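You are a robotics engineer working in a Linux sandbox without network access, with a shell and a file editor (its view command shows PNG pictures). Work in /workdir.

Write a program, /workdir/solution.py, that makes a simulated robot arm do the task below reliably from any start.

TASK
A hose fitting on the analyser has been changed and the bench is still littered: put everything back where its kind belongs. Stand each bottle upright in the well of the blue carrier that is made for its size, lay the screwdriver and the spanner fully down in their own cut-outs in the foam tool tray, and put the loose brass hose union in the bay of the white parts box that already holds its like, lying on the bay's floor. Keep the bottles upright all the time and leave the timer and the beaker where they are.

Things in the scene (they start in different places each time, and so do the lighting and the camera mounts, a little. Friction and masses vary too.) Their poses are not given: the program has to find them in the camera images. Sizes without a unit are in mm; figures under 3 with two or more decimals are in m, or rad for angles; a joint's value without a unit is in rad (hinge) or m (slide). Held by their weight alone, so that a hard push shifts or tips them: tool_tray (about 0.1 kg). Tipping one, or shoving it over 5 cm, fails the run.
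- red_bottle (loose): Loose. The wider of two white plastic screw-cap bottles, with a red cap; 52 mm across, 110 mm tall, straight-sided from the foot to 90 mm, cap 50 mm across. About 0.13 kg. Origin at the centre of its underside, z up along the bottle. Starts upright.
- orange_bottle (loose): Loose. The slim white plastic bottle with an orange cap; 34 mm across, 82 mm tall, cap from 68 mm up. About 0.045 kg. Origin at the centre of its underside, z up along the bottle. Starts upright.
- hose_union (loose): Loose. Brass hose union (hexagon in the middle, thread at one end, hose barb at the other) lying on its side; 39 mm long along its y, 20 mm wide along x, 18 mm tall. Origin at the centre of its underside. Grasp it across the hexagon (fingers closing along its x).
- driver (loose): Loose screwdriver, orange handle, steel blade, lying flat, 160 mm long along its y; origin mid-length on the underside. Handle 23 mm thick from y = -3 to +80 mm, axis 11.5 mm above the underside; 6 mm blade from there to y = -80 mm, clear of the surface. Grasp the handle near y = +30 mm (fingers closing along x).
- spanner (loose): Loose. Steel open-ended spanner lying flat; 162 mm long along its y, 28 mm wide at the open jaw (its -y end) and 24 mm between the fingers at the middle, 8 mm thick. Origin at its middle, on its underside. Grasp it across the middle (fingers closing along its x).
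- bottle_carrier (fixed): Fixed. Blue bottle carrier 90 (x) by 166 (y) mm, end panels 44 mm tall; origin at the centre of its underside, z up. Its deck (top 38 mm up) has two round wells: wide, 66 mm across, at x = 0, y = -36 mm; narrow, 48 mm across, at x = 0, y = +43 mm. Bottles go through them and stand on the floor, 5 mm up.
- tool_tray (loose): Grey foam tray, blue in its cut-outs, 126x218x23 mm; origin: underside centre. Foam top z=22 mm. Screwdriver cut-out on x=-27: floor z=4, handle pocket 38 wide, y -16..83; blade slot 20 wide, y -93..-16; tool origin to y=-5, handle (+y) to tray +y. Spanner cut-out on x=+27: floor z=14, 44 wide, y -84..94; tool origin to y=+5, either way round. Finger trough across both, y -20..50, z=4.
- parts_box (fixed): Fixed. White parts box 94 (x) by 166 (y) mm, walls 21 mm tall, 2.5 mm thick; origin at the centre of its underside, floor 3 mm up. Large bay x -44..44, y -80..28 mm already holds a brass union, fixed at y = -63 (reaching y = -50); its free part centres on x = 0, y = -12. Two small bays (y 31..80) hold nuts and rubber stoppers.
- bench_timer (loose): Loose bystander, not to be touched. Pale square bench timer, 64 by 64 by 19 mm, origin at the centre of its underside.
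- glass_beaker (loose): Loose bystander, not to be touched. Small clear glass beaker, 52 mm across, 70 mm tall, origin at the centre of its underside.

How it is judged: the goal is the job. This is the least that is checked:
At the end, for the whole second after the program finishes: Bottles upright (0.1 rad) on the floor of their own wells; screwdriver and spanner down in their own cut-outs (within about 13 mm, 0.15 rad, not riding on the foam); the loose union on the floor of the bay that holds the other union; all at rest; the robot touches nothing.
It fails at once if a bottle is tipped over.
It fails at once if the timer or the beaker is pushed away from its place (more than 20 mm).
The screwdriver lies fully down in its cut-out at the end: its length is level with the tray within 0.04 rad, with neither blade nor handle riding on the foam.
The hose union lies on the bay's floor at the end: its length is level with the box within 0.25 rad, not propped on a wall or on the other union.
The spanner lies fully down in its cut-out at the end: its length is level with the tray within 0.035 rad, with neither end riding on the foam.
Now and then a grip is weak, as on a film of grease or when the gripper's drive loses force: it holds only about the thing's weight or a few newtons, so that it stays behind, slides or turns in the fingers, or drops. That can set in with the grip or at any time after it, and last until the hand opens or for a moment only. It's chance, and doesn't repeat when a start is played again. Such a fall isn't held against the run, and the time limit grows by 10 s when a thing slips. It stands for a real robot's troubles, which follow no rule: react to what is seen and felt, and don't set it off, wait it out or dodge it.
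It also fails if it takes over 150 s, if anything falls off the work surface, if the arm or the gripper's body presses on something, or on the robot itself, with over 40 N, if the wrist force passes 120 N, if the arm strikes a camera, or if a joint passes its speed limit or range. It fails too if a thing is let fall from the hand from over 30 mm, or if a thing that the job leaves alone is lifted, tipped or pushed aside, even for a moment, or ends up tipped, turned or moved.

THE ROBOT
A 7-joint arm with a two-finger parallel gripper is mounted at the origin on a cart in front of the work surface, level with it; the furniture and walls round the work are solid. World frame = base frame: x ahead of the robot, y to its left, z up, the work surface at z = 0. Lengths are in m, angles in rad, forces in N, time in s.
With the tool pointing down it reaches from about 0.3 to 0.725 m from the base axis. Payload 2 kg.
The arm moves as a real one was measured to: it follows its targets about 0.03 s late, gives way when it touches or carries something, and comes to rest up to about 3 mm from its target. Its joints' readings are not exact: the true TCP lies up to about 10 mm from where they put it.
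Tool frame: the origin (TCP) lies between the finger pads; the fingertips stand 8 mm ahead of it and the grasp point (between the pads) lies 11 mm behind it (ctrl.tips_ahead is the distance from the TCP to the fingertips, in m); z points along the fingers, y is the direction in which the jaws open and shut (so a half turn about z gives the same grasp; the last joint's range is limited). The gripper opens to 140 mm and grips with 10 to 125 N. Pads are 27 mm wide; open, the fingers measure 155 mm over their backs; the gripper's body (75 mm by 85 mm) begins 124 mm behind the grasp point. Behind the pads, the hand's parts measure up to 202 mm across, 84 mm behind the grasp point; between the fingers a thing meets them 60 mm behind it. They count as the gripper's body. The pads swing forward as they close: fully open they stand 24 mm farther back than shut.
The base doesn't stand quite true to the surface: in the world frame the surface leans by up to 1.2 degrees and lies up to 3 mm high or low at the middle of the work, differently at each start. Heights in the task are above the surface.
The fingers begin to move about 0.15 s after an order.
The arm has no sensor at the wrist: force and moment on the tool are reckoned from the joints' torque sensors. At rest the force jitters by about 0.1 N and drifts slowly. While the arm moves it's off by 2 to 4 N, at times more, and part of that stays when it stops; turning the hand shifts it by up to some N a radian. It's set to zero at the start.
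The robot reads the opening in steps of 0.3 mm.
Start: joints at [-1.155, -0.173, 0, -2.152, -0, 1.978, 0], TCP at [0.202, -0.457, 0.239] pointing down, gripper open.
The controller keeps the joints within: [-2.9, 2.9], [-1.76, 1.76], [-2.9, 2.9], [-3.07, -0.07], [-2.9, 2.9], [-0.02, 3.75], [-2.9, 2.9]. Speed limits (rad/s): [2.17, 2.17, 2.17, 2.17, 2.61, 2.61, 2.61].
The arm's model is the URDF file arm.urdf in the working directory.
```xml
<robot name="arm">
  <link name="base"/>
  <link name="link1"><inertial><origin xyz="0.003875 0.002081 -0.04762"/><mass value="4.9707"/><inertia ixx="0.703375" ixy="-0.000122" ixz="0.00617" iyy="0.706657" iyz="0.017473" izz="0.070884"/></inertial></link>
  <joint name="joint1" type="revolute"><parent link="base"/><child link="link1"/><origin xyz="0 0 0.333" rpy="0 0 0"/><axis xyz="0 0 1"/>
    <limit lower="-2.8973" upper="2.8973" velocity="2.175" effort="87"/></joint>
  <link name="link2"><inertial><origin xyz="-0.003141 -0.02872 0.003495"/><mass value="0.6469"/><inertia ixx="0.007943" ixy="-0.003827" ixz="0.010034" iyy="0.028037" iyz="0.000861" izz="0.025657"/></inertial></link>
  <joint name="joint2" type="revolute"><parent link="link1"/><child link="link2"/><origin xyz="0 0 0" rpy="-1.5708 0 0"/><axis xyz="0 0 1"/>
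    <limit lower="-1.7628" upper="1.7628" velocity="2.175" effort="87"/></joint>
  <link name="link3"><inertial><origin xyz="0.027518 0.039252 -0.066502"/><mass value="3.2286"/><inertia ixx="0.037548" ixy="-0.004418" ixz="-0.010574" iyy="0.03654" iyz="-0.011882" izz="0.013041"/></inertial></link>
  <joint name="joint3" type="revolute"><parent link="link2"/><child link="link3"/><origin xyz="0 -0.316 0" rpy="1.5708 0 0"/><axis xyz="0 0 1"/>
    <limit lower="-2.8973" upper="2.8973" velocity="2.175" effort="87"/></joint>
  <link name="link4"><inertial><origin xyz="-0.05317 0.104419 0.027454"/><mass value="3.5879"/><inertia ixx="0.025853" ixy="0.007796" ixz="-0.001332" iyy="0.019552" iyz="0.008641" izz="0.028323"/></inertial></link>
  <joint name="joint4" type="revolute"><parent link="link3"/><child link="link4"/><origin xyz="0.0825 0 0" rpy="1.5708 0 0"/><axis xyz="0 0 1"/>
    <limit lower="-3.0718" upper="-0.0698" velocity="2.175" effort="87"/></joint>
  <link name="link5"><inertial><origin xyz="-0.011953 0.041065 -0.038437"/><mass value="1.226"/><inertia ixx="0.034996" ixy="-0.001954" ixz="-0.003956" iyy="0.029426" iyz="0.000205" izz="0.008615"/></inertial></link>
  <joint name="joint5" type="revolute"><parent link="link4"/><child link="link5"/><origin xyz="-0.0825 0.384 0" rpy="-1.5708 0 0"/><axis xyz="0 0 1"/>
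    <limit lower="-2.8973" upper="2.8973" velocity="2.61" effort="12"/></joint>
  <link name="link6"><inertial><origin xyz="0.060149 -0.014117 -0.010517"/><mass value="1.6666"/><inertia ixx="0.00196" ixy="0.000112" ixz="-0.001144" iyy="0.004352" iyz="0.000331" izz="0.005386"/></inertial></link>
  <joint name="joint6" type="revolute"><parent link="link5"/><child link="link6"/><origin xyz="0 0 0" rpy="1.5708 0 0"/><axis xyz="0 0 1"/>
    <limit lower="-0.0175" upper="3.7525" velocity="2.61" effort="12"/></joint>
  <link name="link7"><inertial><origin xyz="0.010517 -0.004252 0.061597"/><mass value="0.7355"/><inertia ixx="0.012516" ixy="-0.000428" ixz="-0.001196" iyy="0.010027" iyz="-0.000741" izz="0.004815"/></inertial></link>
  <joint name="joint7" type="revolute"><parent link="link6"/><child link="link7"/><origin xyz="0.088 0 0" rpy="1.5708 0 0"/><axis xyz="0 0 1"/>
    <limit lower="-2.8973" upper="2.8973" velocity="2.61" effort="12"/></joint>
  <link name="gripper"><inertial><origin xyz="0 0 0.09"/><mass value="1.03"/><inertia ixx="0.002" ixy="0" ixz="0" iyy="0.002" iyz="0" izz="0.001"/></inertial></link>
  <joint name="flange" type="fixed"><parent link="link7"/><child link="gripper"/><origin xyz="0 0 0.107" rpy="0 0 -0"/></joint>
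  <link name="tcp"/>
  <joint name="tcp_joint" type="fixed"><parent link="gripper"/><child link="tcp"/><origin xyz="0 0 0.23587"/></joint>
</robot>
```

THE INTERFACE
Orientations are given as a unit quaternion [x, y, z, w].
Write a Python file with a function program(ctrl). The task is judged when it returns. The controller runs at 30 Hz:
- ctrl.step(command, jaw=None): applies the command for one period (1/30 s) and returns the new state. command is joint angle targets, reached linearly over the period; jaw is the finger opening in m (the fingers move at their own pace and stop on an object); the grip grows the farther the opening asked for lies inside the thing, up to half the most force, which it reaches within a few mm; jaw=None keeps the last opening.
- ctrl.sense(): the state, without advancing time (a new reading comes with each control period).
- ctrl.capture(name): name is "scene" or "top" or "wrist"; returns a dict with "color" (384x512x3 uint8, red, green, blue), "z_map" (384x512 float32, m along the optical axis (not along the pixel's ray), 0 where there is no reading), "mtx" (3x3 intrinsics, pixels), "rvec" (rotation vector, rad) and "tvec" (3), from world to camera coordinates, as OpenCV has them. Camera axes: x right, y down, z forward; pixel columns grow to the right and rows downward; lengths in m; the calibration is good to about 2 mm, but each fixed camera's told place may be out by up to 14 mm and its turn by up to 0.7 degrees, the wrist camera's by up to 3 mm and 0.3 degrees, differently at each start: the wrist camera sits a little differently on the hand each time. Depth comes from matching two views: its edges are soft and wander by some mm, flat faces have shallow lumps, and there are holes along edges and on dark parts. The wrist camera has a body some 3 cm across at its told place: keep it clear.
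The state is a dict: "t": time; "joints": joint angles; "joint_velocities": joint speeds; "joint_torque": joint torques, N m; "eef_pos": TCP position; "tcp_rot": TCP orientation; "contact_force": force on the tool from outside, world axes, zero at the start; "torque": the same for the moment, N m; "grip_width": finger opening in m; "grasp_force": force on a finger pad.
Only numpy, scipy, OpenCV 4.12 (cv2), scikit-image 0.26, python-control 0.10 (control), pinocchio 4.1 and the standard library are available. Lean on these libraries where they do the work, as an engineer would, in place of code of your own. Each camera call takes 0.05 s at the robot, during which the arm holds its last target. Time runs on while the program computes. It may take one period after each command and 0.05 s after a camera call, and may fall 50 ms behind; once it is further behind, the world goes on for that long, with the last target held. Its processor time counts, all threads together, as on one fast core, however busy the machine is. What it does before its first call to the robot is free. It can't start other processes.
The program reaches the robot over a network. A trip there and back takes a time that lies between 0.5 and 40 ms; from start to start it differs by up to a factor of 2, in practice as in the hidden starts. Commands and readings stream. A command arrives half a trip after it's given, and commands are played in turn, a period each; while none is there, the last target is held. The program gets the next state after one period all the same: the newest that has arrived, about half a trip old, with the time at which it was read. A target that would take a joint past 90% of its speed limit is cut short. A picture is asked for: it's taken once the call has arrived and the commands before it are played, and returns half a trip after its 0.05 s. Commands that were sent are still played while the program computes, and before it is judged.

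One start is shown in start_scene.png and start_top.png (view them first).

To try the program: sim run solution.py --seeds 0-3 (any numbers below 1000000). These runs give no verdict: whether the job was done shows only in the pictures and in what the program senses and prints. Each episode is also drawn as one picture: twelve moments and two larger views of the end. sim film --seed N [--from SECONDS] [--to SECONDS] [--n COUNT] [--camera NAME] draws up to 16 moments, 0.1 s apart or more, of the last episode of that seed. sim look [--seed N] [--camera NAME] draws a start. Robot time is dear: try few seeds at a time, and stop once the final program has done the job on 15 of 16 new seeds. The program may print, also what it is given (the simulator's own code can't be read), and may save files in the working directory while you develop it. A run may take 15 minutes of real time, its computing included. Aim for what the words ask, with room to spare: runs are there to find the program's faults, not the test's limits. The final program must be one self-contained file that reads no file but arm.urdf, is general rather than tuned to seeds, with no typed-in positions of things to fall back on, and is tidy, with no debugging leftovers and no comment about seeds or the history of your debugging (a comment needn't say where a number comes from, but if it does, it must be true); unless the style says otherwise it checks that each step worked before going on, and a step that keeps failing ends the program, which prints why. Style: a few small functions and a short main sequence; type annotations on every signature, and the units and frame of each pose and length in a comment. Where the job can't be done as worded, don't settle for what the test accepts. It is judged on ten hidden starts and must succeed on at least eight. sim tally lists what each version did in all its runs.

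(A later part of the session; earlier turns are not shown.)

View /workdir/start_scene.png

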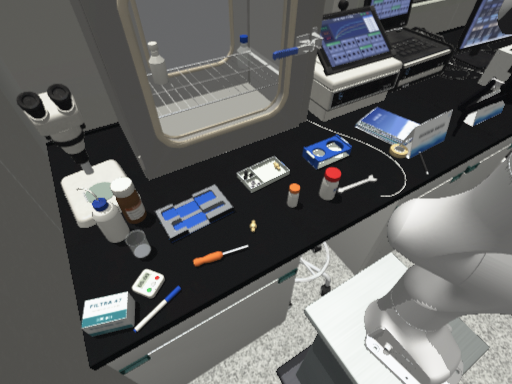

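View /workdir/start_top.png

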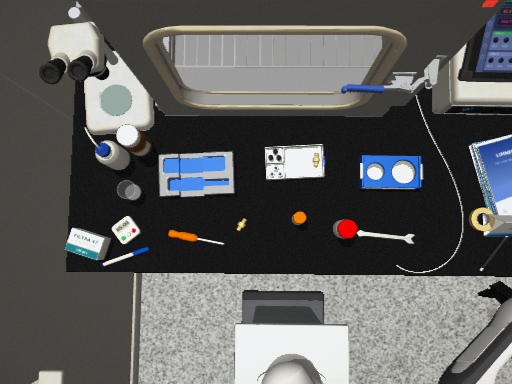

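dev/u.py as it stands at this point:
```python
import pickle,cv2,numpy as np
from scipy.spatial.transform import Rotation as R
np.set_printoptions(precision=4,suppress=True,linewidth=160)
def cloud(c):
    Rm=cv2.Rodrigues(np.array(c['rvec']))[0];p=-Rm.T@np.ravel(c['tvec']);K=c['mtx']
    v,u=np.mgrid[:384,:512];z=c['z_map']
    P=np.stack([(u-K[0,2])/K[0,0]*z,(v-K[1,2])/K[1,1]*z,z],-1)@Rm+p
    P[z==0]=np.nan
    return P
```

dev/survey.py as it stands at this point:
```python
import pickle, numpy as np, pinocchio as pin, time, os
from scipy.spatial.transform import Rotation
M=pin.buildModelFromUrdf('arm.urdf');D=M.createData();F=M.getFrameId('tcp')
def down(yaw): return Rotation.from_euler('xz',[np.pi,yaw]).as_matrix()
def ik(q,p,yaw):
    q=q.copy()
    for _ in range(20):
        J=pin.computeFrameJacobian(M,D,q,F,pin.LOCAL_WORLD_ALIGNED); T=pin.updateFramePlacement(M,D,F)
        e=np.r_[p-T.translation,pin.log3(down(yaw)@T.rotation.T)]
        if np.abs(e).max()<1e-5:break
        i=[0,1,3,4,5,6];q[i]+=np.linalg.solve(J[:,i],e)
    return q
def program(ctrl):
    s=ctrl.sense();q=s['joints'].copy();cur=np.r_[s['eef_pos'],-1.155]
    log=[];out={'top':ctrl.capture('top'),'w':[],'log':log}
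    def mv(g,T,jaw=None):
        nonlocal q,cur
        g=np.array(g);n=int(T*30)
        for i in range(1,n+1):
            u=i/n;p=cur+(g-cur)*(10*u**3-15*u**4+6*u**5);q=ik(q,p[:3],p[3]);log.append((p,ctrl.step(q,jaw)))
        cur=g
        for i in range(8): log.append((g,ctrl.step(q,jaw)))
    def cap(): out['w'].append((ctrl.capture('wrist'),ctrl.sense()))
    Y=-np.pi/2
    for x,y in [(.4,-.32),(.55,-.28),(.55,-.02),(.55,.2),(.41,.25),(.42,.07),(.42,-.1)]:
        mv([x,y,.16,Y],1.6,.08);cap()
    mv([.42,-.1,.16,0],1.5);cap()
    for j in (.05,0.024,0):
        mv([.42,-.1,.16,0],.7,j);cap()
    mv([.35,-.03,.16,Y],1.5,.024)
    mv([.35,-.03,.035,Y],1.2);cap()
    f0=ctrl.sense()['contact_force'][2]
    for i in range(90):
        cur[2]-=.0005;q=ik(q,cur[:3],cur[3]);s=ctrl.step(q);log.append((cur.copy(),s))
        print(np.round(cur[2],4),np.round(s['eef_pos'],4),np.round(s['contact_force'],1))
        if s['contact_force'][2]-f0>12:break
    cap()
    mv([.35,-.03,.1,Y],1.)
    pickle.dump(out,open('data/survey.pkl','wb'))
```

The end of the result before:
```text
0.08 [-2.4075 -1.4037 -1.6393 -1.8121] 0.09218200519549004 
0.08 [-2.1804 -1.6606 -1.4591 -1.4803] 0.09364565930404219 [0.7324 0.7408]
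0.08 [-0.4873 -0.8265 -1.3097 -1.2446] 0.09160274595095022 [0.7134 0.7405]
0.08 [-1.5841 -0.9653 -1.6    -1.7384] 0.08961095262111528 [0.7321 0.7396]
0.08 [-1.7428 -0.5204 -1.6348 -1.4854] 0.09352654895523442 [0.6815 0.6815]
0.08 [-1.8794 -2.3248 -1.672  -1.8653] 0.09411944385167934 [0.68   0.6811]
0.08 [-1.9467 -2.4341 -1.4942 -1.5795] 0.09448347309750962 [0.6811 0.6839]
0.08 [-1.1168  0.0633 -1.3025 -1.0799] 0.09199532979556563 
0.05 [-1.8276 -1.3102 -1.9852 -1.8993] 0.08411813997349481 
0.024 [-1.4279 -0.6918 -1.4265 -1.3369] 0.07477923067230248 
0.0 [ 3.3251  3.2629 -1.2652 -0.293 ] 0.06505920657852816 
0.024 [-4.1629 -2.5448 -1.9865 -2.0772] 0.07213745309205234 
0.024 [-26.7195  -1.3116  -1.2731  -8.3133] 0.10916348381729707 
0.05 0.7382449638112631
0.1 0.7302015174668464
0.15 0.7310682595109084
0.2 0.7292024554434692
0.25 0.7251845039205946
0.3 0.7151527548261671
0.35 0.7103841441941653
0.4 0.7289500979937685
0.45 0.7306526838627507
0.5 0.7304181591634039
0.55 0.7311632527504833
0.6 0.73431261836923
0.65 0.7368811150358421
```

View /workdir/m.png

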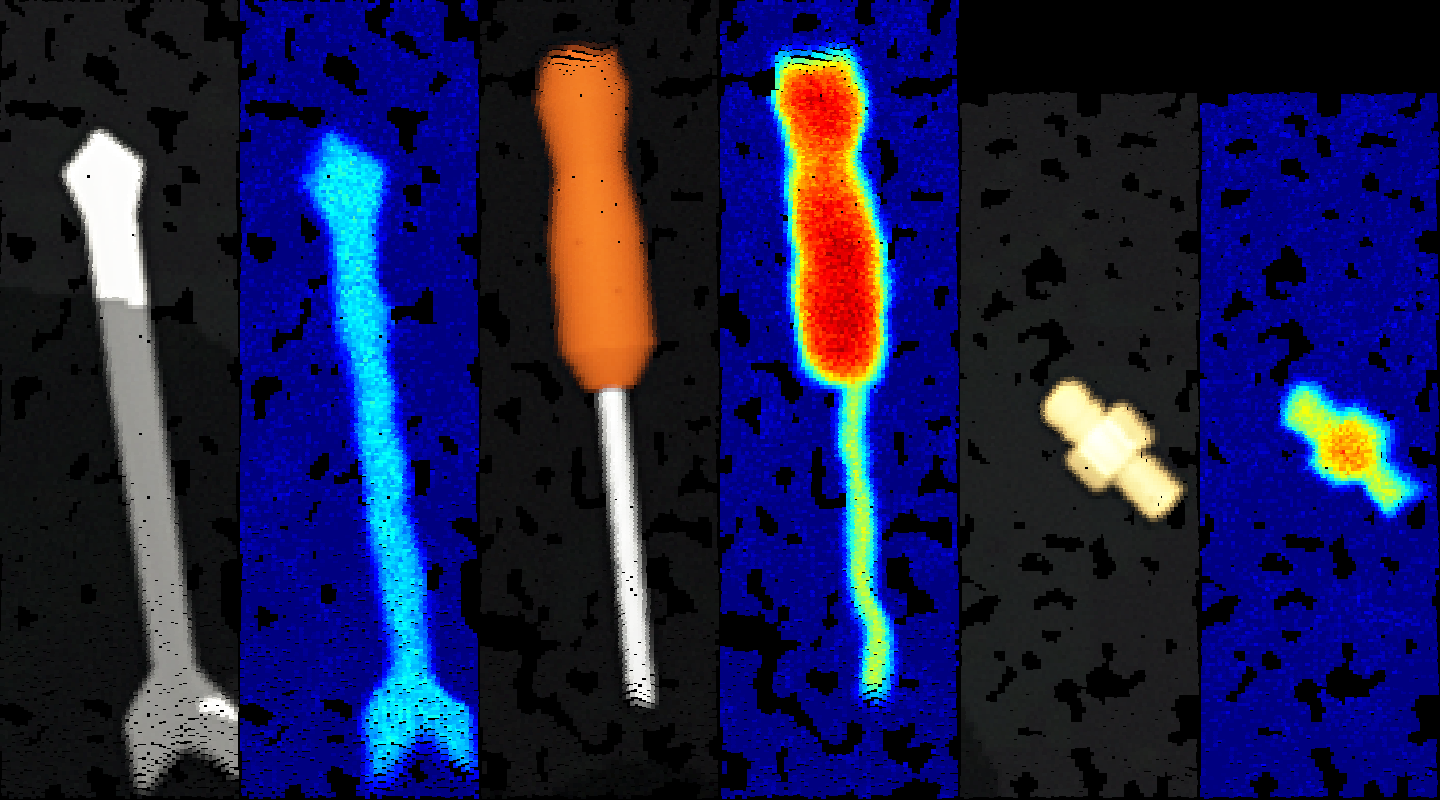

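```bash
cd /workdir; cat > solution.py <<'E'
"""Clear the bench: bottles into the carrier, tools into the tray, the union into the parts box.

Everything is found with the wrist camera, whose errors are mostly shared with the hand.
Lengths are in m and angles in rad. "World" is the base frame; a "height" is measured from the
bench as the picture at hand shows it; a "hand pose" is (x, y, z, yaw) of the downward TCP, world.
"""
from dataclasses import dataclass
from typing import Any, Callable, Optional

import cv2
import numpy as np
import pinocchio as pin
from scipy import ndimage, optimize
from scipy.spatial.transform import Rotation

Array = np.ndarray

RATE = 30.0                                        # Hz
BENCH_LO, BENCH_HI = (0.29, -0.48), (0.71, 0.48)   # m, world xy: the part that is searched
SIDEWAYS = -np.pi / 2    # rad, world: hand yaw with the jaws along x, its bulk away from the analyser
CAMERA_BACK = 0.075      # m, along tool -x from the TCP to the wrist camera
LOOK_Z = 0.16            # m, world: TCP level for looking, above the tallest bottle
LOOK_X_MAX = 0.57        # m, world: keeps the open hand off the analyser
LOOK_JAW = 0.08          # m, opening while looking
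FREE_SPEED, CARRY_SPEED, TOUCH_SPEED = 0.45, 0.22, 0.03   # m/s, peak TCP speeds
JOINT_SPEED = 1.5        # rad/s, peak
TOUCH_FORCE, CRASH_FORCE = 5.0, 25.0               # N
CLEARANCE = 0.016        # m, under a carried thing
CELL = 0.001             # m, side of a map cell
MIN_SCORE = 0.5          # of a template fit; 1 is perfect
TRIES = 5                # per thing


class StepFailed(Exception):
    """A step did not have the effect it should have had."""


# ---------------------------------------------------------------- what is on the bench

@dataclass(frozen=True)
class Patch:
    """A flat-topped rectangle or disc; m, in its owner's frame."""
    x: float
    y: float
    size_x: float
    size_y: float
    top: float
    disc: bool = False


@dataclass(frozen=True)
class Body:
    """A shape seen from above; later patches overwrite earlier ones."""
    name: str
    patches: tuple[Patch, ...]
    band: tuple[float, float]   # m above its underside: the heights it is recognised by


@dataclass(frozen=True)
class Item(Body):
    """A loose thing and where it belongs."""
    colour: str
    period: float                      # rad: a turn that makes no difference to it
    width: float                       # m, between the pads
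    grip: tuple[float, float]          # m, own frame: y of the grasp, z of the fingertips
    holder: Body
    slot: tuple[float, float, float]   # m, holder frame: its origin when put away
    play: float                        # m: how far from the slot it may lie


@dataclass(frozen=True)
class Pose:
    """Where a body was seen."""
    xy: Array             # m, world
    yaw: float            # rad, world
    bench: float          # m, world z of the bench under it
    height: float = 0.0   # m, of its underside
    tilt: float = 0.0     # rad, of its y axis against the bench

    def point(self, x: float, y: float) -> Array:
        """World xy (m) of a point given in the body's frame (m)."""
        return self.xy + turn(np.array([x, y]), self.yaw)


Scene = dict[Body, Pose]

CARRIER = Body("bottle carrier", (
    Patch(0, 0, 0.090, 0.166, 0.044), Patch(0, 0, 0.090, 0.158, 0.038),
    Patch(0, -0.036, 0.066, 0.066, 0.005, True), Patch(0, 0.043, 0.048, 0.048, 0.005, True),
), (0.028, 0.052))
TRAY = Body("tool tray", (
    Patch(0, 0, 0.126, 0.218, 0.022), Patch(0.027, 0.005, 0.044, 0.178, 0.014),
    Patch(-0.027, 0.0335, 0.038, 0.099, 0.004), Patch(-0.027, -0.0545, 0.020, 0.077, 0.004),
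    Patch(0, 0.015, 0.126, 0.070, 0.004),
), (0.018, 0.028))
BOX = Body("parts box", (
    Patch(0, 0, 0.094, 0.166, 0.021), Patch(0, -0.026, 0.088, 0.108, 0.003),
    Patch(0, 0.0555, 0.088, 0.049, 0.016), Patch(0, -0.063, 0.042, 0.022, 0.021),
), (0.010, 0.026))

RED = Item("red bottle", (Patch(0, 0, 0.050, 0.050, 0.110, True),), (0.085, 0.25),
           "red", np.pi, 0.052, (0, 0.046), CARRIER, (0, -0.036, 0.005), 0.011)
ORANGE = Item("orange bottle", (Patch(0, 0, 0.034, 0.034, 0.082, True),), (0.066, 0.25),
              "orange", np.pi, 0.034, (0, 0.042), CARRIER, (0, 0.043, 0.005), 0.011)
UNION = Item("hose union", (Patch(0, 0, 0.012, 0.039, 0.014), Patch(0, 0, 0.020, 0.013, 0.017)),
             (0.009, 0.07), "brass", np.pi, 0.020, (0, 0.002), BOX, (0, -0.012, 0.003), 0.022)
DRIVER = Item("screwdriver", (Patch(0, -0.04, 0.006, 0.08, 0.0135), Patch(0, 0.0385, 0.022, 0.083, 0.022)),
              (0.005, 0.07), "orange", 2 * np.pi, 0.023, (0.03, 0.003), TRAY, (-0.027, -0.005, 0.004), 0.011)
SPANNER = Item("spanner", (Patch(0, 0, 0.012, 0.150, 0.008), Patch(0, -0.067, 0.028, 0.024, 0.008),
                           Patch(0, 0.068, 0.018, 0.022, 0.008), Patch(0, -0.077, 0.012, 0.012, 0.0)),
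               (0.004, 0.07), "steel", np.pi, 0.024, (0, 0.002), TRAY, (0.027, 0.005, 0.014), 0.011)
HOLDERS = (CARRIER, TRAY, BOX)
GROUPS = ((RED, ORANGE), (UNION,), (DRIVER, SPANNER))   # tall things first, to free the way


def turn(xy: Array, yaw: float) -> Array:
    """Points (m) turned about the origin by yaw (rad)."""
    return xy @ np.array([[np.cos(yaw), np.sin(yaw)], [-np.sin(yaw), np.cos(yaw)]])


def wrap(angle: float, centre: float, period: float) -> float:
    """The angle's equivalent nearest to centre (all rad)."""
    return centre + (angle - centre + period / 2) % period - period / 2


def is_round(body: Body) -> bool:
    return body.patches[0].disc


def relief(body: Body, xy: Array, grow: float = 0.0) -> Array:
    """The body's top (m) over points in its frame (m), with its raised parts widened by grow (m)."""
    top = np.zeros(xy.shape[:-1])
    for patch in body.patches:
        u, v = np.abs(xy[..., 0] - patch.x), np.abs(xy[..., 1] - patch.y)
        outside = (np.hypot(u, v) - patch.size_x / 2 if patch.disc
                   else np.maximum(u - patch.size_x / 2, v - patch.size_y / 2))
        top[outside <= np.where(patch.top > top, grow, -grow)] = patch.top
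    return top


def terrain(scene: Scene, xy: Array, grow: float) -> Array:
    """Height (m) of the scene's bodies, widened by grow (m), over world points (m)."""
    height = np.zeros(xy.shape[:-1])
    for body, pose in scene.items():
        top = relief(body, turn(xy - pose.xy, -pose.yaw), grow)
        height = np.maximum(height, np.where(top > 0, top + pose.height, 0))
    return height


def grid(half: float, step: float) -> Array:
    """A square of xy points (m) centred on the origin, indexed [x, y]."""
    ticks = np.arange(-round(half / step), round(half / step) + 1) * step
    return np.stack(np.meshgrid(ticks, ticks, indexing="ij"), -1)


# ---------------------------------------------------------------- seeing

@dataclass(frozen=True)
class Cloud:
    """Coloured points over the bench."""
    xyz: Array      # m, world
    height: Array   # m
    hsv: Array      # OpenCV's 8-bit scales


def back_project(shot: dict) -> Array:
    """World points (m) of all pixels; a hole takes the nearest depth reading."""
    nearest = ndimage.distance_transform_edt(shot["z_map"] <= 0, return_distances=False, return_indices=True)
    depth = shot["z_map"][tuple(nearest)]
    rows, columns = np.indices(depth.shape)
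    pixels = np.stack([columns * depth, rows * depth, depth], -1).reshape(-1, 3)
    rotation = Rotation.from_rotvec(np.ravel(shot["rvec"])).as_matrix()
    return (pixels @ np.linalg.inv(shot["mtx"]).T - np.ravel(shot["tvec"])) @ rotation


def make_cloud(xyz: Array, colour: Array) -> Cloud:
    """Keep the world points (m) that lie over the bench and fit a plane to its dark top."""
    keep = np.all((xyz[:, :2] > BENCH_LO) & (xyz[:, :2] < BENCH_HI), axis=1) & (xyz[:, 2] > -0.04)
    xyz, hsv = xyz[keep], cv2.cvtColor(colour, cv2.COLOR_RGB2HSV).reshape(-1, 3)[keep]
    basis = np.column_stack([xyz[:, :2], np.ones(len(xyz))])
    height, dark = xyz[:, 2], hsv[:, 2] < 90
    for limit in (0.025, 0.008, 0.004, 0.002):
        flat = np.flatnonzero(dark & (np.abs(height) < limit))[::5]
        if len(flat) < 100:
            raise StepFailed("the bench is not in the picture")
        height = xyz[:, 2] - basis @ np.linalg.lstsq(basis[flat], xyz[flat, 2], rcond=None)[0]
    return Cloud(xyz, height, hsv)


def has_colour(hsv: Array, colour: str) -> Array:
    hue, saturation, value = hsv.T
    return (value > 55) & {
        "red": ((hue < 5) | (hue > 172)) & (saturation > 140),
        "orange": (hue >= 5) & (hue < 28) & (saturation > 150),
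        "brass": (hue > 12) & (hue < 36) & (saturation > 15) & (saturation < 190),
        "steel": saturation < 75,
    }[colour]


def template(body: Body, step: float, yaw: float = 0.0) -> tuple[Array, Array]:
    """Grid points (m, world axes) and weights: positive on the body, negative beside it."""
    half = 0.012 + max(np.hypot(abs(p.x) + p.size_x / 2, abs(p.y) + p.size_y / 2) for p in body.patches)
    points = grid(half, step)
    local = turn(points, -yaw)
    on = relief(body, local) > body.band[0]
    off = (relief(body, local, 0.009) > 0) & ~on
    return points, (on / on.sum() - off / off.sum()).astype(np.float32)


def fit_template(body: Body, xy: Array) -> tuple[Array, float, float]:
    """World xy (m), yaw (rad) and score of the place where the body best explains world points (m)."""
    margin, coarse = 0.1, 3 * CELL
    origin = np.array(BENCH_LO) - margin
    seen = np.zeros(np.round((np.array(BENCH_HI) + margin - origin) / coarse).astype(int) * 3, np.float32)
    seen[tuple(np.round((xy - origin) / CELL).astype(int).T)] = 1
    seen = cv2.morphologyEx(seen, cv2.MORPH_CLOSE, np.ones((3, 3), np.uint8))
    small = cv2.blur(seen, (3, 3))[::3, ::3].copy()
    candidates = []
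    for yaw in [0.0] if is_round(body) else np.radians(np.arange(-180, 180, 4)):
        scores = cv2.filter2D(small, -1, template(body, coarse, yaw)[1], borderType=cv2.BORDER_CONSTANT)
        cell = np.unravel_index(scores.argmax(), scores.shape)
        candidates.append((scores.max(), *(origin + np.array(cell) * coarse), yaw))
    start = np.array(max(candidates)[1:])

    points, weights = template(body, 0.0013)
    points, weights = points[weights != 0], weights[weights != 0]
    smooth = cv2.GaussianBlur(seen, (0, 0), 1.2)

    def cost(pose: Array) -> float:
        cells = (pose[:2] + turn(points, pose[2]) - origin) / CELL
        return -float(weights @ ndimage.map_coordinates(smooth, cells.T, order=1))

    simplex = start + np.vstack([np.zeros(3), np.diag([0.002, 0.002, 0.03])])
    best = optimize.minimize(cost, start, method="Nelder-Mead",
                             options={"initial_simplex": simplex, "xatol": 2e-4, "fatol": 1e-3})
    return best.x[:2], 0.0 if is_round(body) else best.x[2], -best.fun


def bench_level(cloud: Cloud, xy: Array) -> float:
    """World z (m) of the bench at a world point (m)."""
    nearest = np.abs(cloud.xyz[:, :2] - xy).sum(axis=1).argmin()
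    return cloud.xyz[nearest, 2] - cloud.height[nearest]


def find_holder(cloud: Cloud, holder: Body) -> Pose:
    marked = (cloud.height > holder.band[0]) & (cloud.height < holder.band[1])
    xy, yaw, score = fit_template(holder, cloud.xyz[marked, :2])
    if score < MIN_SCORE:
        raise StepFailed(f"the {holder.name} was not seen (score {score:.2f})")
    return Pose(xy, yaw, bench_level(cloud, xy))


def find_item(cloud: Cloud, item: Item, scene: Scene, above: float = 0.0) -> Pose:
    """Find the item among the points that stand out of the holders and are higher than above (m)."""
    tinted = has_colour(cloud.hsv, item.colour)
    marked = tinted | has_colour(cloud.hsv, "steel") if item is DRIVER else tinted.copy()
    marked &= (cloud.height > max(above, item.band[0])) & (cloud.height < above + item.band[1])
    if not is_round(item):
        ground = terrain({holder: scene[holder] for holder in HOLDERS}, cloud.xyz[marked, :2], 0.002)
        marked[marked] = cloud.height[marked] - ground > item.band[0]
    xy, yaw, score = fit_template(item, cloud.xyz[marked, :2])
    local = turn(cloud.xyz[marked, :2] - xy, -yaw)
    top = relief(item, local, -0.002)
    spine = (top > 0) & (np.abs(local[:, 0]) < 0.004) & tinted[marked]
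    if score < MIN_SCORE or spine.sum() < 30:
        raise StepFailed(f"the {item.name} was not seen (score {score:.2f})")
    along, underside = local[spine, 1], (cloud.height[marked] - top)[spine]
    slope, height = optimize.least_squares(lambda line: line[0] * along + line[1] - underside,
                                           [0.0, np.median(underside)], loss="soft_l1", f_scale=0.001).x
    return Pose(xy, yaw, bench_level(cloud, xy), height + slope * item.grip[0], np.arctan(slope))


# ---------------------------------------------------------------- moving

class Arm:
    """Straight moves of the downward hand, and pictures from its camera."""

    def __init__(self, ctrl: Any) -> None:
        self.model = pin.buildModelFromUrdf("arm.urdf")
        self.data, self.tcp = self.model.createData(), self.model.getFrameId("tcp")
        self.ctrl, self.state = ctrl, ctrl.sense()
        self.joints = np.array(self.state["joints"])   # rad, last target
        tool_x = Rotation.from_quat(self.state["tcp_rot"]).apply([1, 0, 0])
        self.pose = np.append(self.state["eef_pos"], np.arctan2(tool_x[1], tool_x[0]))   # hand pose, last target
        self.jaw = LOOK_JAW        # m, opening asked for
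        self.camera_error = 0.0    # m, along tool y

    def solve(self, pose: Array) -> Array:
        """Joint angles (rad) for a hand pose, with the third joint left alone."""
        rotation = Rotation.from_euler("xz", [np.pi, pose[3]]).as_matrix()
        joints, free = self.joints.copy(), [0, 1, 3, 4, 5, 6]
        joints[6] -= pose[3] - self.pose[3]
        for _ in range(60):
            jacobian = pin.computeFrameJacobian(self.model, self.data, joints, self.tcp, pin.LOCAL_WORLD_ALIGNED)
            tcp = pin.updateFramePlacement(self.model, self.data, self.tcp)
            error = np.append(pose[:3] - tcp.translation, pin.log3(rotation @ tcp.rotation.T))
            if np.abs(error).max() < 1e-5:
                if np.all((joints > self.model.lowerPositionLimit) & (joints < self.model.upperPositionLimit)):
                    return joints
                break
            change = np.linalg.solve(jacobian[:, free], error)
            joints[free] += change * min(1.0, 0.3 / np.abs(change).max())
        raise StepFailed(f"the hand cannot reach {np.round(pose, 3)}")

    def step(self, pose: Array) -> None:
        """Command a hand pose for one period."""
        self.joints, self.pose = self.solve(pose), pose
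        self.state = self.ctrl.step(self.joints, self.jaw)

    def wait(self, seconds: float) -> None:
        for _ in range(round(seconds * RATE)):
            self.step(self.pose)

    def move(self, goal: Array, speed: float = FREE_SPEED, watch: Optional[Callable[[], None]] = None) -> None:
        """Go smoothly to a hand pose at up to speed (m/s); watch may raise to stop the move."""
        start, force = self.pose, np.array(self.state["contact_force"])
        distance = np.linalg.norm((goal - start)[:3])
        swing = np.abs(self.solve(goal) - self.joints).max()
        seconds = max(1.875 * distance / speed, 1.875 * swing / JOINT_SPEED, 2.0 * np.sqrt(distance), 0.1)
        for u in np.linspace(0, 1, int(seconds * RATE) + 2)[1:]:
            self.step(start + (goal - start) * (10 * u**3 - 15 * u**4 + 6 * u**5))
            if np.linalg.norm(self.state["contact_force"] - force) > CRASH_FORCE:
                self.step(self.pose + 0.004 * (start - goal) / max(distance, 0.1))
                raise StepFailed("the hand ran into something")
            if watch:
                watch()

    def move_z(self, z: float, speed: float = FREE_SPEED, watch: Optional[Callable[[], None]] = None) -> None:
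        """Go straight up or down to world z (m)."""
        self.move(np.array([*self.pose[:2], z, self.pose[3]]), speed, watch)

    def centre(self, xy: Array) -> None:
        """Take out the arm's rest error, so that the TCP reads world xy (m)."""
        self.wait(0.2)
        self.move(self.pose + np.append(np.clip(xy - self.state["eef_pos"][:2], -0.004, 0.004), [0, 0]))

    def touch_down(self, lowest: float, force: float = TOUCH_FORCE) -> Optional[float]:
        """Sink until force (N) is felt, at most to lowest; the TCP's z at the touch (m, world), if any."""
        felt = [self.state["contact_force"][2]]
        while self.pose[2] > lowest:
            self.step(self.pose - [0, 0, TOUCH_SPEED / RATE, 0])
            felt.append(self.state["contact_force"][2])
            if felt[-1] - np.median(felt) > force:
                z = self.state["eef_pos"][2]
                self.step(np.array([*self.pose[:2], z, self.pose[3]]))
                return z
        return None

    def set_jaw(self, opening: float) -> None:
        """Ask for an opening (m) and wait until the fingers have stopped."""
        self.jaw = opening
        self.wait(0.3)
        for _ in range(20):
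            before = self.state["grip_width"]
            self.wait(0.1)
            if abs(self.state["grip_width"] - before) < 0.0005:
                return

    def fingertip_reach(self, opening: float) -> float:
        """How far (m) the fingertips stand ahead of the TCP at an opening (m)."""
        return self.ctrl.tips_ahead - 0.024 * (opening / 0.14) ** 2

    def look(self) -> Cloud:
        self.wait(0.2)
        shot = self.ctrl.capture("wrist")
        tool_y = np.array([np.sin(self.pose[3]), -np.cos(self.pose[3]), 0])
        return make_cloud(back_project(shot) - self.camera_error * tool_y, shot["color"])

    def calibrate_camera(self) -> None:
        """Find the camera's sideways error from the fingers, which are symmetric about the TCP."""
        self.wait(0.2)
        points = back_project(self.ctrl.capture("wrist")) - self.state["eef_pos"]
        x, y, z = Rotation.from_quat(self.state["tcp_rot"]).inv().apply(points).T
        y = y[(np.abs(x) < 0.03) & (np.abs(y) < 0.11) & (z > -0.1) & (z < -0.03)]
        shares = [5, 25, 50, 75, 95]
        middle = np.mean([np.percentile(y[y > 0], shares), np.percentile(y[y < 0], shares)])
        self.camera_error = float(np.clip(middle, -0.005, 0.005))


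def look_at(arm: Arm, xy: Array, z: float = LOOK_Z) -> Cloud:
    """Rise, bring the camera over a world point (m) with the TCP at world z (m), and take a picture."""
    if arm.pose[2] < LOOK_Z - 0.03:
        arm.move_z(LOOK_Z - 0.02)
    arm.jaw = LOOK_JAW
    arm.move(np.array([min(xy[0], LOOK_X_MAX), xy[1] - CAMERA_BACK + 0.005, z, SIDEWAYS]))
    return arm.look()


def survey(arm: Arm) -> Scene:
    """Sweep the bench with the camera and find every holder and item."""
    stops = np.linspace(-0.32, 0.32, 4) * (1 if arm.pose[1] < 0 else -1)   # m, world y
    clouds = [look_at(arm, np.array([0.48, y]), LOOK_Z + 0.04) for y in stops]
    cloud = Cloud(*(np.concatenate([getattr(c, part) for c in clouds]) for part in ("xyz", "height", "hsv")))
    scene = {holder: find_holder(cloud, holder) for holder in HOLDERS}
    return scene | {item: find_item(cloud, item, scene) for group in GROUPS for item in group}


# ---------------------------------------------------------------- handling

@dataclass(frozen=True)
class Hold:
    """An item in the hand."""
    item: Item
    hang: float     # m, from the TCP down to its underside
    twist: float    # rad, its yaw less the hand's
    width: float    # m, opening when gripped


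def hand_yaws(item: Item, pose: Pose, holder: Pose) -> tuple[float, float]:
    """Hand yaws (rad, world) for picking and placing that lie within the last joint's range."""
    needed = 0.0 if is_round(item) else holder.yaw - pose.yaw
    picks = wrap(pose.yaw + SIDEWAYS, 0, np.pi) + np.pi * np.arange(-1, 2)
    picks = picks[np.abs(picks - np.arctan2(*pose.point(0, item.grip[0])[::-1])) < 2.8]
    pairs = [(pick, wrap(holder.yaw + SIDEWAYS if is_round(item) else pick + needed, -1.0, item.period))
             for pick in picks]
    return min(pairs, key=lambda pair: abs(pair[0] - SIDEWAYS) + 3 * abs(pair[1] - SIDEWAYS))


def grasp(arm: Arm, item: Item, pose: Pose, yaw: float) -> Hold:
    """Close the fingers on the item, with the hand at a world yaw (rad)."""
    xy, underside = pose.point(0, item.grip[0]), pose.bench + pose.height
    arm.jaw = item.width + (0.026 if is_round(item) else 0.020)
    z = underside + item.grip[1] + arm.fingertip_reach(item.width)
    top = underside + max(patch.top for patch in item.patches) + arm.ctrl.tips_ahead
    arm.move(np.array([*xy, max(top + 0.02, LOOK_Z - 0.03), yaw]))
    arm.move_z(top + 0.008)
    arm.centre(xy)
    if is_round(item):
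        arm.move_z(z, CARRY_SPEED)
    else:
        touch = arm.touch_down(z - 0.008)
        if touch is not None and touch > z + 0.005:
            raise StepFailed(f"the fingers landed on something beside the {item.name}")
        arm.move_z(z if touch is None else touch + 0.004)
    arm.set_jaw(0.0)
    width = arm.state["grip_width"]
    if not 0.4 * item.width < width < item.width + 0.006:
        arm.set_jaw(item.width + 0.02)
        raise StepFailed(f"the fingers closed to {width * 1000:.0f} mm on the {item.name}")
    return Hold(item, arm.state["eef_pos"][2] - underside, pose.yaw - yaw, width)


def feel_hold(arm: Arm, hold: Hold) -> None:
    if arm.state["grip_width"] < hold.width - 0.005:
        raise StepFailed(f"the {hold.item.name} slipped out of the fingers")


def see_hold(arm: Arm, hold: Hold, scene: Scene) -> None:
    """Check in a picture that the item still sits in the hand as it was gripped."""
    item, underside = hold.item, arm.pose[2] - hold.hang
    seen = find_item(arm.look(), item, scene, underside - scene[item].bench - 0.012)
    shift = np.linalg.norm(seen.point(0, item.grip[0]) - arm.state["eef_pos"][:2])
    sag = arm.state["eef_pos"][2] - hold.hang - seen.bench - seen.height
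    if shift > 0.007 or sag > 0.006 or abs(seen.tilt) > (0.3 if item is UNION else 0.09):
        raise StepFailed(f"the {item.name} moved in the fingers (shift {shift * 1000:.0f} mm, "
                         f"sag {sag * 1000:.0f} mm, tilt {seen.tilt:.2f} rad)")


def highest_under(hold: Hold, scene: Scene, start: Array, goal: Array) -> float:
    """Height (m) of the tallest thing that the held item passes between two hand poses."""
    points = grid(0.1, 0.005)
    outline = points[relief(hold.item, points, 0.012) > 0] - [0, hold.item.grip[0]]
    swept = np.concatenate([pose[:2] + turn(outline, pose[3] + hold.twist) for pose in np.linspace(start, goal, 40)])
    return terrain({body: pose for body, pose in scene.items() if body is not hold.item}, swept, 0.004).max()


def carry(arm: Arm, hold: Hold, scene: Scene, xy: Array, yaw: float) -> None:
    """Take the item, as low as is safe, until the hand is at world xy (m) and yaw (rad)."""
    goal = np.array([*xy, 0.0, yaw])
    bench = max(scene[hold.item].bench, scene[hold.item.holder].bench)
    goal[2] = max(bench + highest_under(hold, scene, arm.pose, goal) + CLEARANCE + hold.hang, arm.pose[2])
    if goal[2] > arm.pose[2]:
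        arm.move_z(goal[2], CARRY_SPEED, lambda: feel_hold(arm, hold))
    see_hold(arm, hold, scene)
    arm.move(goal, CARRY_SPEED, lambda: feel_hold(arm, hold))


def deliver(arm: Arm, hold: Hold, scene: Scene, yaw: float) -> None:
    """Bring the item in from the holder's front and lower it into its slot; hand yaw in rad, world."""
    item, holder = hold.item, scene[hold.item.holder]
    xy = holder.point(item.slot[0], item.slot[1] + item.grip[0])
    front = min(holder.xy[0] - item.holder.patches[0].size_x / 2 - item.width / 2 - 0.035, xy[0])
    carry(arm, hold, scene, np.array([front, xy[1]]), yaw)
    carry(arm, hold, scene, xy, yaw)
    arm.centre(xy)
    z = holder.bench + item.slot[2] + hold.hang
    touch = arm.touch_down(z - 0.008)
    if touch is not None and touch > z + (0.02 if is_round(item) else 0.005):
        raise StepFailed(f"the {item.name} touched down {(touch - z) * 1000:.0f} mm above its place")


def set_down(arm: Arm, hold: Hold, scene: Scene, spot: Array) -> None:
    """Put a badly held item on the bench: here if there is room, else at a free world spot (m)."""
    if highest_under(hold, scene, arm.pose, arm.pose) > 0:
        goal = np.array([*spot, 0.0, arm.pose[3]])
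        goal[2] = scene[hold.item].bench + highest_under(hold, scene, arm.pose, goal) + 2 * CLEARANCE + hold.hang
        arm.move_z(goal[2], CARRY_SPEED)
        arm.move(goal, CARRY_SPEED)
    arm.touch_down(scene[hold.item].bench + hold.hang - 0.008, 2 * TOUCH_FORCE)


def transfer(arm: Arm, item: Item, scene: Scene, spot: Array) -> None:
    """One go at moving the item to its slot; spot (m, world xy) is a place to put it back."""
    pick_yaw, place_yaw = hand_yaws(item, scene[item], scene[item.holder])
    hold = grasp(arm, item, scene[item], pick_yaw)
    try:
        deliver(arm, hold, scene, place_yaw)
    except StepFailed:
        if arm.state["grip_width"] > 0.4 * hold.width:
            set_down(arm, hold, scene, spot)
        raise
    finally:
        arm.set_jaw(hold.width + 0.016)


def is_put_away(item: Item, scene: Scene) -> bool:
    pose, holder = scene[item], scene[item.holder]
    placed = np.linalg.norm(pose.xy - holder.point(*item.slot[:2])) < item.play
    down = abs(pose.height - item.slot[2]) < 0.004
    if item.holder is TRAY:
        return placed and down and abs(pose.tilt) < 0.03 and abs(wrap(pose.yaw - holder.yaw, 0, item.period)) < 0.12
    return placed and down and abs(pose.tilt) < (0.2 if item is UNION else 0.1)


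def put_away(arm: Arm, item: Item, scene: Scene) -> None:
    """Move the item until a picture shows it in its place."""
    spot = scene[item].point(0, item.grip[0])
    scene[item.holder] = find_holder(look_at(arm, scene[item.holder].xy), item.holder)
    for _ in range(TRIES):
        try:
            scene[item] = find_item(look_at(arm, scene[item].xy), item, scene)
            if is_put_away(item, scene):
                return
            transfer(arm, item, scene, spot)
            cloud = look_at(arm, scene[item.holder].xy)
            scene[item.holder] = find_holder(cloud, item.holder)
            scene[item] = find_item(cloud, item, scene)
            if is_put_away(item, scene):
                return
            print(f"The {item.name} does not lie properly in the {item.holder.name}.")
        except StepFailed as trouble:
            print(f"Trouble: {trouble}.")
            try:
                scene[item] = find_item(look_at(arm, arm.pose[:2]), item, scene)
            except StepFailed:
                scene.update(survey(arm))
                scene[item.holder] = find_holder(look_at(arm, scene[item.holder].xy), item.holder)
    raise StepFailed(f"the {item.name} is not in its place after {TRIES} tries")


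def program(ctrl: Any) -> None:
    arm = Arm(ctrl)
    try:
        arm.calibrate_camera()
        scene = survey(arm)
        for group in GROUPS:
            for item in sorted(group, key=lambda i: np.linalg.norm(scene[i].xy - scene[i.holder].xy)):
                put_away(arm, item, scene)
                print(f"The {item.name} is in the {item.holder.name}.")
    except StepFailed as trouble:
        print(f"Stopped: {trouble}.")
E
cat > dev/off.py <<'E'
import sys,time;sys.path[:0]=['dev','.']
from u import *
import solution as S
ft=S.fit_template
def f(b,xy):
    t=time.time();r=ft(b,xy);print('   ',b.name,r[0],round(r[1],3),'score %.2f'%r[2],'%.2fs'%(time.time()-t));return r
S.fit_template=f
d=pickle.load(open('data/survey.pkl','rb'))
t=time.time();cl=[S.make_cloud(S.back_project(c),c['color']) for c,s in d['w'][:7]];print((time.time()-t)/7)
C=S.Cloud(*(np.concatenate([getattr(c,p) for c in cl]) for p in("xyz","height","hsv")))
sc={h:S.find_holder(C,h) for h in S.HOLDERS}
for g in S.GROUPS:
  for i in g: print(S.find_item(C,i,sc))
for k,c in enumerate(cl):
  print('view',k)
  for b in S.HOLDERS+sum(S.GROUPS,()):
    try: p=S.find_holder(c,b) if b in S.HOLDERS else S.find_item(c,b,sc); print('      FOUND h %.4f tilt %.3f'%(p.height,p.tilt))
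    except S.StepFailed as e: pass
E
OMP_NUM_THREADS=1 python3 dev/off.py
```

```text
0.032700300216674805
    bottle carrier [ 0.5842 -0.2502] -0.141 score 0.71 0.37s
    tool tray [0.6129 0.0204] 0.071 score 0.86 0.27s
    parts box [ 0.7113 -0.0392] 1.638 score 0.63 0.36s
    red bottle [0.4194 0.1324] 0.0 score 0.57 0.02s
Pose(xy=array([0.4194, 0.1324]), yaw=0.0, bench=np.float64(0.00857398057413876), height=np.float64(-0.00010730147200395714), tilt=np.float64(-0.008284285580609731))
    orange bottle [ 0.426  -0.1243] 0.0 score 0.81 0.01s
Pose(xy=array([ 0.426 , -0.1243]), yaw=0.0, bench=np.float64(0.006092424790019507), height=np.float64(-0.0002617239675028184), tilt=np.float64(-0.001287711605431874))
    hose union [ 0.4473 -0.0099] 0.768 score 0.84 0.22s
Pose(xy=array([ 0.4473, -0.0099]), yaw=np.float64(0.7681869711348175), bench=np.float64(0.006764459554631817), height=np.float64(0.00033613508967842484), tilt=np.float64(-0.004484059642541273))
    screwdriver [0.411  0.3172] 0.092 score 0.84 0.30s
Pose(xy=array([0.411 , 0.3172]), yaw=np.float64(0.09221877072999934), bench=np.float64(0.01004384291416982), height=np.float64(-0.00015195944488004297), tilt=np.float64(-0.03588366543453199))
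    spanner [ 0.4019 -0.2942] 0.121 score 0.77 0.30s
Pose(xy=array([ 0.4019, -0.2942]), yaw=np.float64(0.12087773864011893), bench=np.float64(0.005180772901232989), height=np.float64(0.0003879196602946795), tilt=np.float64(0.001091153054252965))
view 0
    bottle carrier [ 0.5824 -0.2501] -0.124 score 0.70 0.34s
      FOUND h 0.0000 tilt 0.000
    tool tray [ 0.5123 -0.2516] 1.503 score 0.05 0.28s
    parts box [ 0.6494 -0.1788] 1.701 score 0.12 0.35s
    red bottle [ 0.19 -0.58] 0.0 score 0.00 0.01s
    orange bottle [ 0.19 -0.58] 0.0 score 0.00 0.01s
    hose union [ 0.5655 -0.3427] 0.747 score 0.01 0.22s
    screwdriver [ 0.3996 -0.292 ] -3.009 score 0.51 0.30s
    spanner [ 0.4006 -0.295 ] 0.136 score 0.82 0.31s
      FOUND h 0.0005 tilt 0.004
view 1
    bottle carrier [ 0.585  -0.2487] -0.148 score 0.79 0.35s
      FOUND h 0.0000 tilt 0.000
    tool tray [ 0.6417 -0.3162] -2.441 score 0.03 0.27s
    parts box [ 0.5108 -0.2182] -1.673 score 0.07 0.34s
    red bottle [ 0.19 -0.58] 0.0 score 0.00 0.01s
    orange bottle [ 0.4248 -0.1309] 0.0 score 0.46 0.01s
    hose union [ 0.4343 -0.1304] 2.601 score 0.25 0.22s
    screwdriver [ 0.4021 -0.2927] 0.145 score 0.51 0.30s
    spanner [ 0.4017 -0.2933] 0.136 score 0.77 0.31s
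      FOUND h 0.0004 tilt -0.003
view 2
    bottle carrier [ 0.5952 -0.1618] 3.098 score 0.25 0.36s
    tool tray [0.6134 0.0194] 0.074 score 0.79 0.28s
      FOUND h 0.0000 tilt 0.000
    parts box [0.6257 0.1576] -3.126 score 0.59 0.36s
      FOUND h 0.0000 tilt 0.000
    red bottle [0.4186 0.1224] 0.0 score 0.37 0.01s
    orange bottle [ 0.4331 -0.1303] 0.0 score 0.14 0.01s
    hose union [ 0.4473 -0.0105] 0.827 score 0.76 0.22s
      FOUND h 0.0004 tilt 0.006
    screwdriver [ 0.3952 -0.1748] -3.14 score 0.21 0.31s
    spanner [ 0.4125 -0.2808] -2.802 score 0.20 0.31s
view 3
    bottle carrier [0.4338 0.1192] -1.192 score 0.03 0.36s
    tool tray [0.6139 0.0233] 0.065 score 0.25 0.27s
    parts box [0.5852 0.0481] -0.088 score 0.45 0.36s
    red bottle [0.4227 0.1528] 0.0 score 0.17 0.01s
    orange bottle [ 0.19 -0.58] 0.0 score 0.00 0.01s
    hose union [0.5821 0.1921] 1.339 score 0.83 0.23s
      FOUND h 0.0032 tilt 0.028
    screwdriver [0.413  0.2921] 0.091 score 0.67 0.31s
      FOUND h 0.0004 tilt -0.037
    spanner [0.632 0.256] -0.152 score 0.49 0.32s
view 4
    bottle carrier [0.463  0.1334] 1.744 score 0.04 0.37s
    tool tray [0.6195 0.026 ] -2.989 score 0.15 0.30s
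    parts box [0.5871 0.2574] -0.122 score 0.45 0.36s
    red bottle [0.4203 0.1377] 0.0 score 0.75 0.01s
      FOUND h -0.0001 tilt -0.016
    orange bottle [ 0.19 -0.58] 0.0 score 0.00 0.01s
    hose union [0.5824 0.1944] 1.297 score 0.82 0.23s
      FOUND h 0.0035 tilt 0.037
    screwdriver [0.4116 0.3179] 0.097 score 0.85 0.32s
      FOUND h -0.0000 tilt -0.033
    spanner [0.547  0.2748] 2.994 score 0.54 0.32s
      FOUND h 0.0036 tilt 0.012
view 5
    bottle carrier [ 0.5934 -0.0664] 0.659 score 0.03 0.38s
    tool tray [0.6126 0.0224] 0.075 score 0.47 0.30s
    parts box [ 0.7057 -0.0316] 1.738 score 0.56 0.38s
      FOUND h 0.0000 tilt 0.000
    red bottle [0.4203 0.1331] 0.0 score 0.86 0.01s
      FOUND h -0.0001 tilt -0.017
    orange bottle [ 0.415  -0.1092] 0.0 score 0.00 0.01s
    hose union [0.5821 0.1911] 1.307 score 0.83 0.24s
      FOUND h 0.0033 tilt 0.031
    screwdriver [0.6182 0.1654] -0.245 score 0.35 0.34s
    spanner [0.5614 0.1786] 1.466 score 0.35 0.35s
view 6
    bottle carrier [ 0.5872 -0.2428] -0.12 score 0.25 0.39s
    tool tray [0.6121 0.0175] 0.075 score 0.46 0.31s
    parts box [ 0.6833 -0.0423] 1.658 score 0.66 0.39s
      FOUND h 0.0000 tilt 0.000
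    red bottle [ 0.19 -0.58] 0.0 score 0.00 0.01s
    orange bottle [ 0.4258 -0.1225] 0.0 score 0.84 0.01s
      FOUND h -0.0005 tilt 0.025
    hose union [ 0.4463 -0.0115] 0.818 score 0.72 0.24s
      FOUND h 0.0004 tilt 0.011
    screwdriver [ 0.4033 -0.2887] 0.152 score 0.49 0.33s
    spanner [ 0.4029 -0.286 ] 0.145 score 0.55 0.34s
      FOUND h 0.0005 tilt 0.003
```

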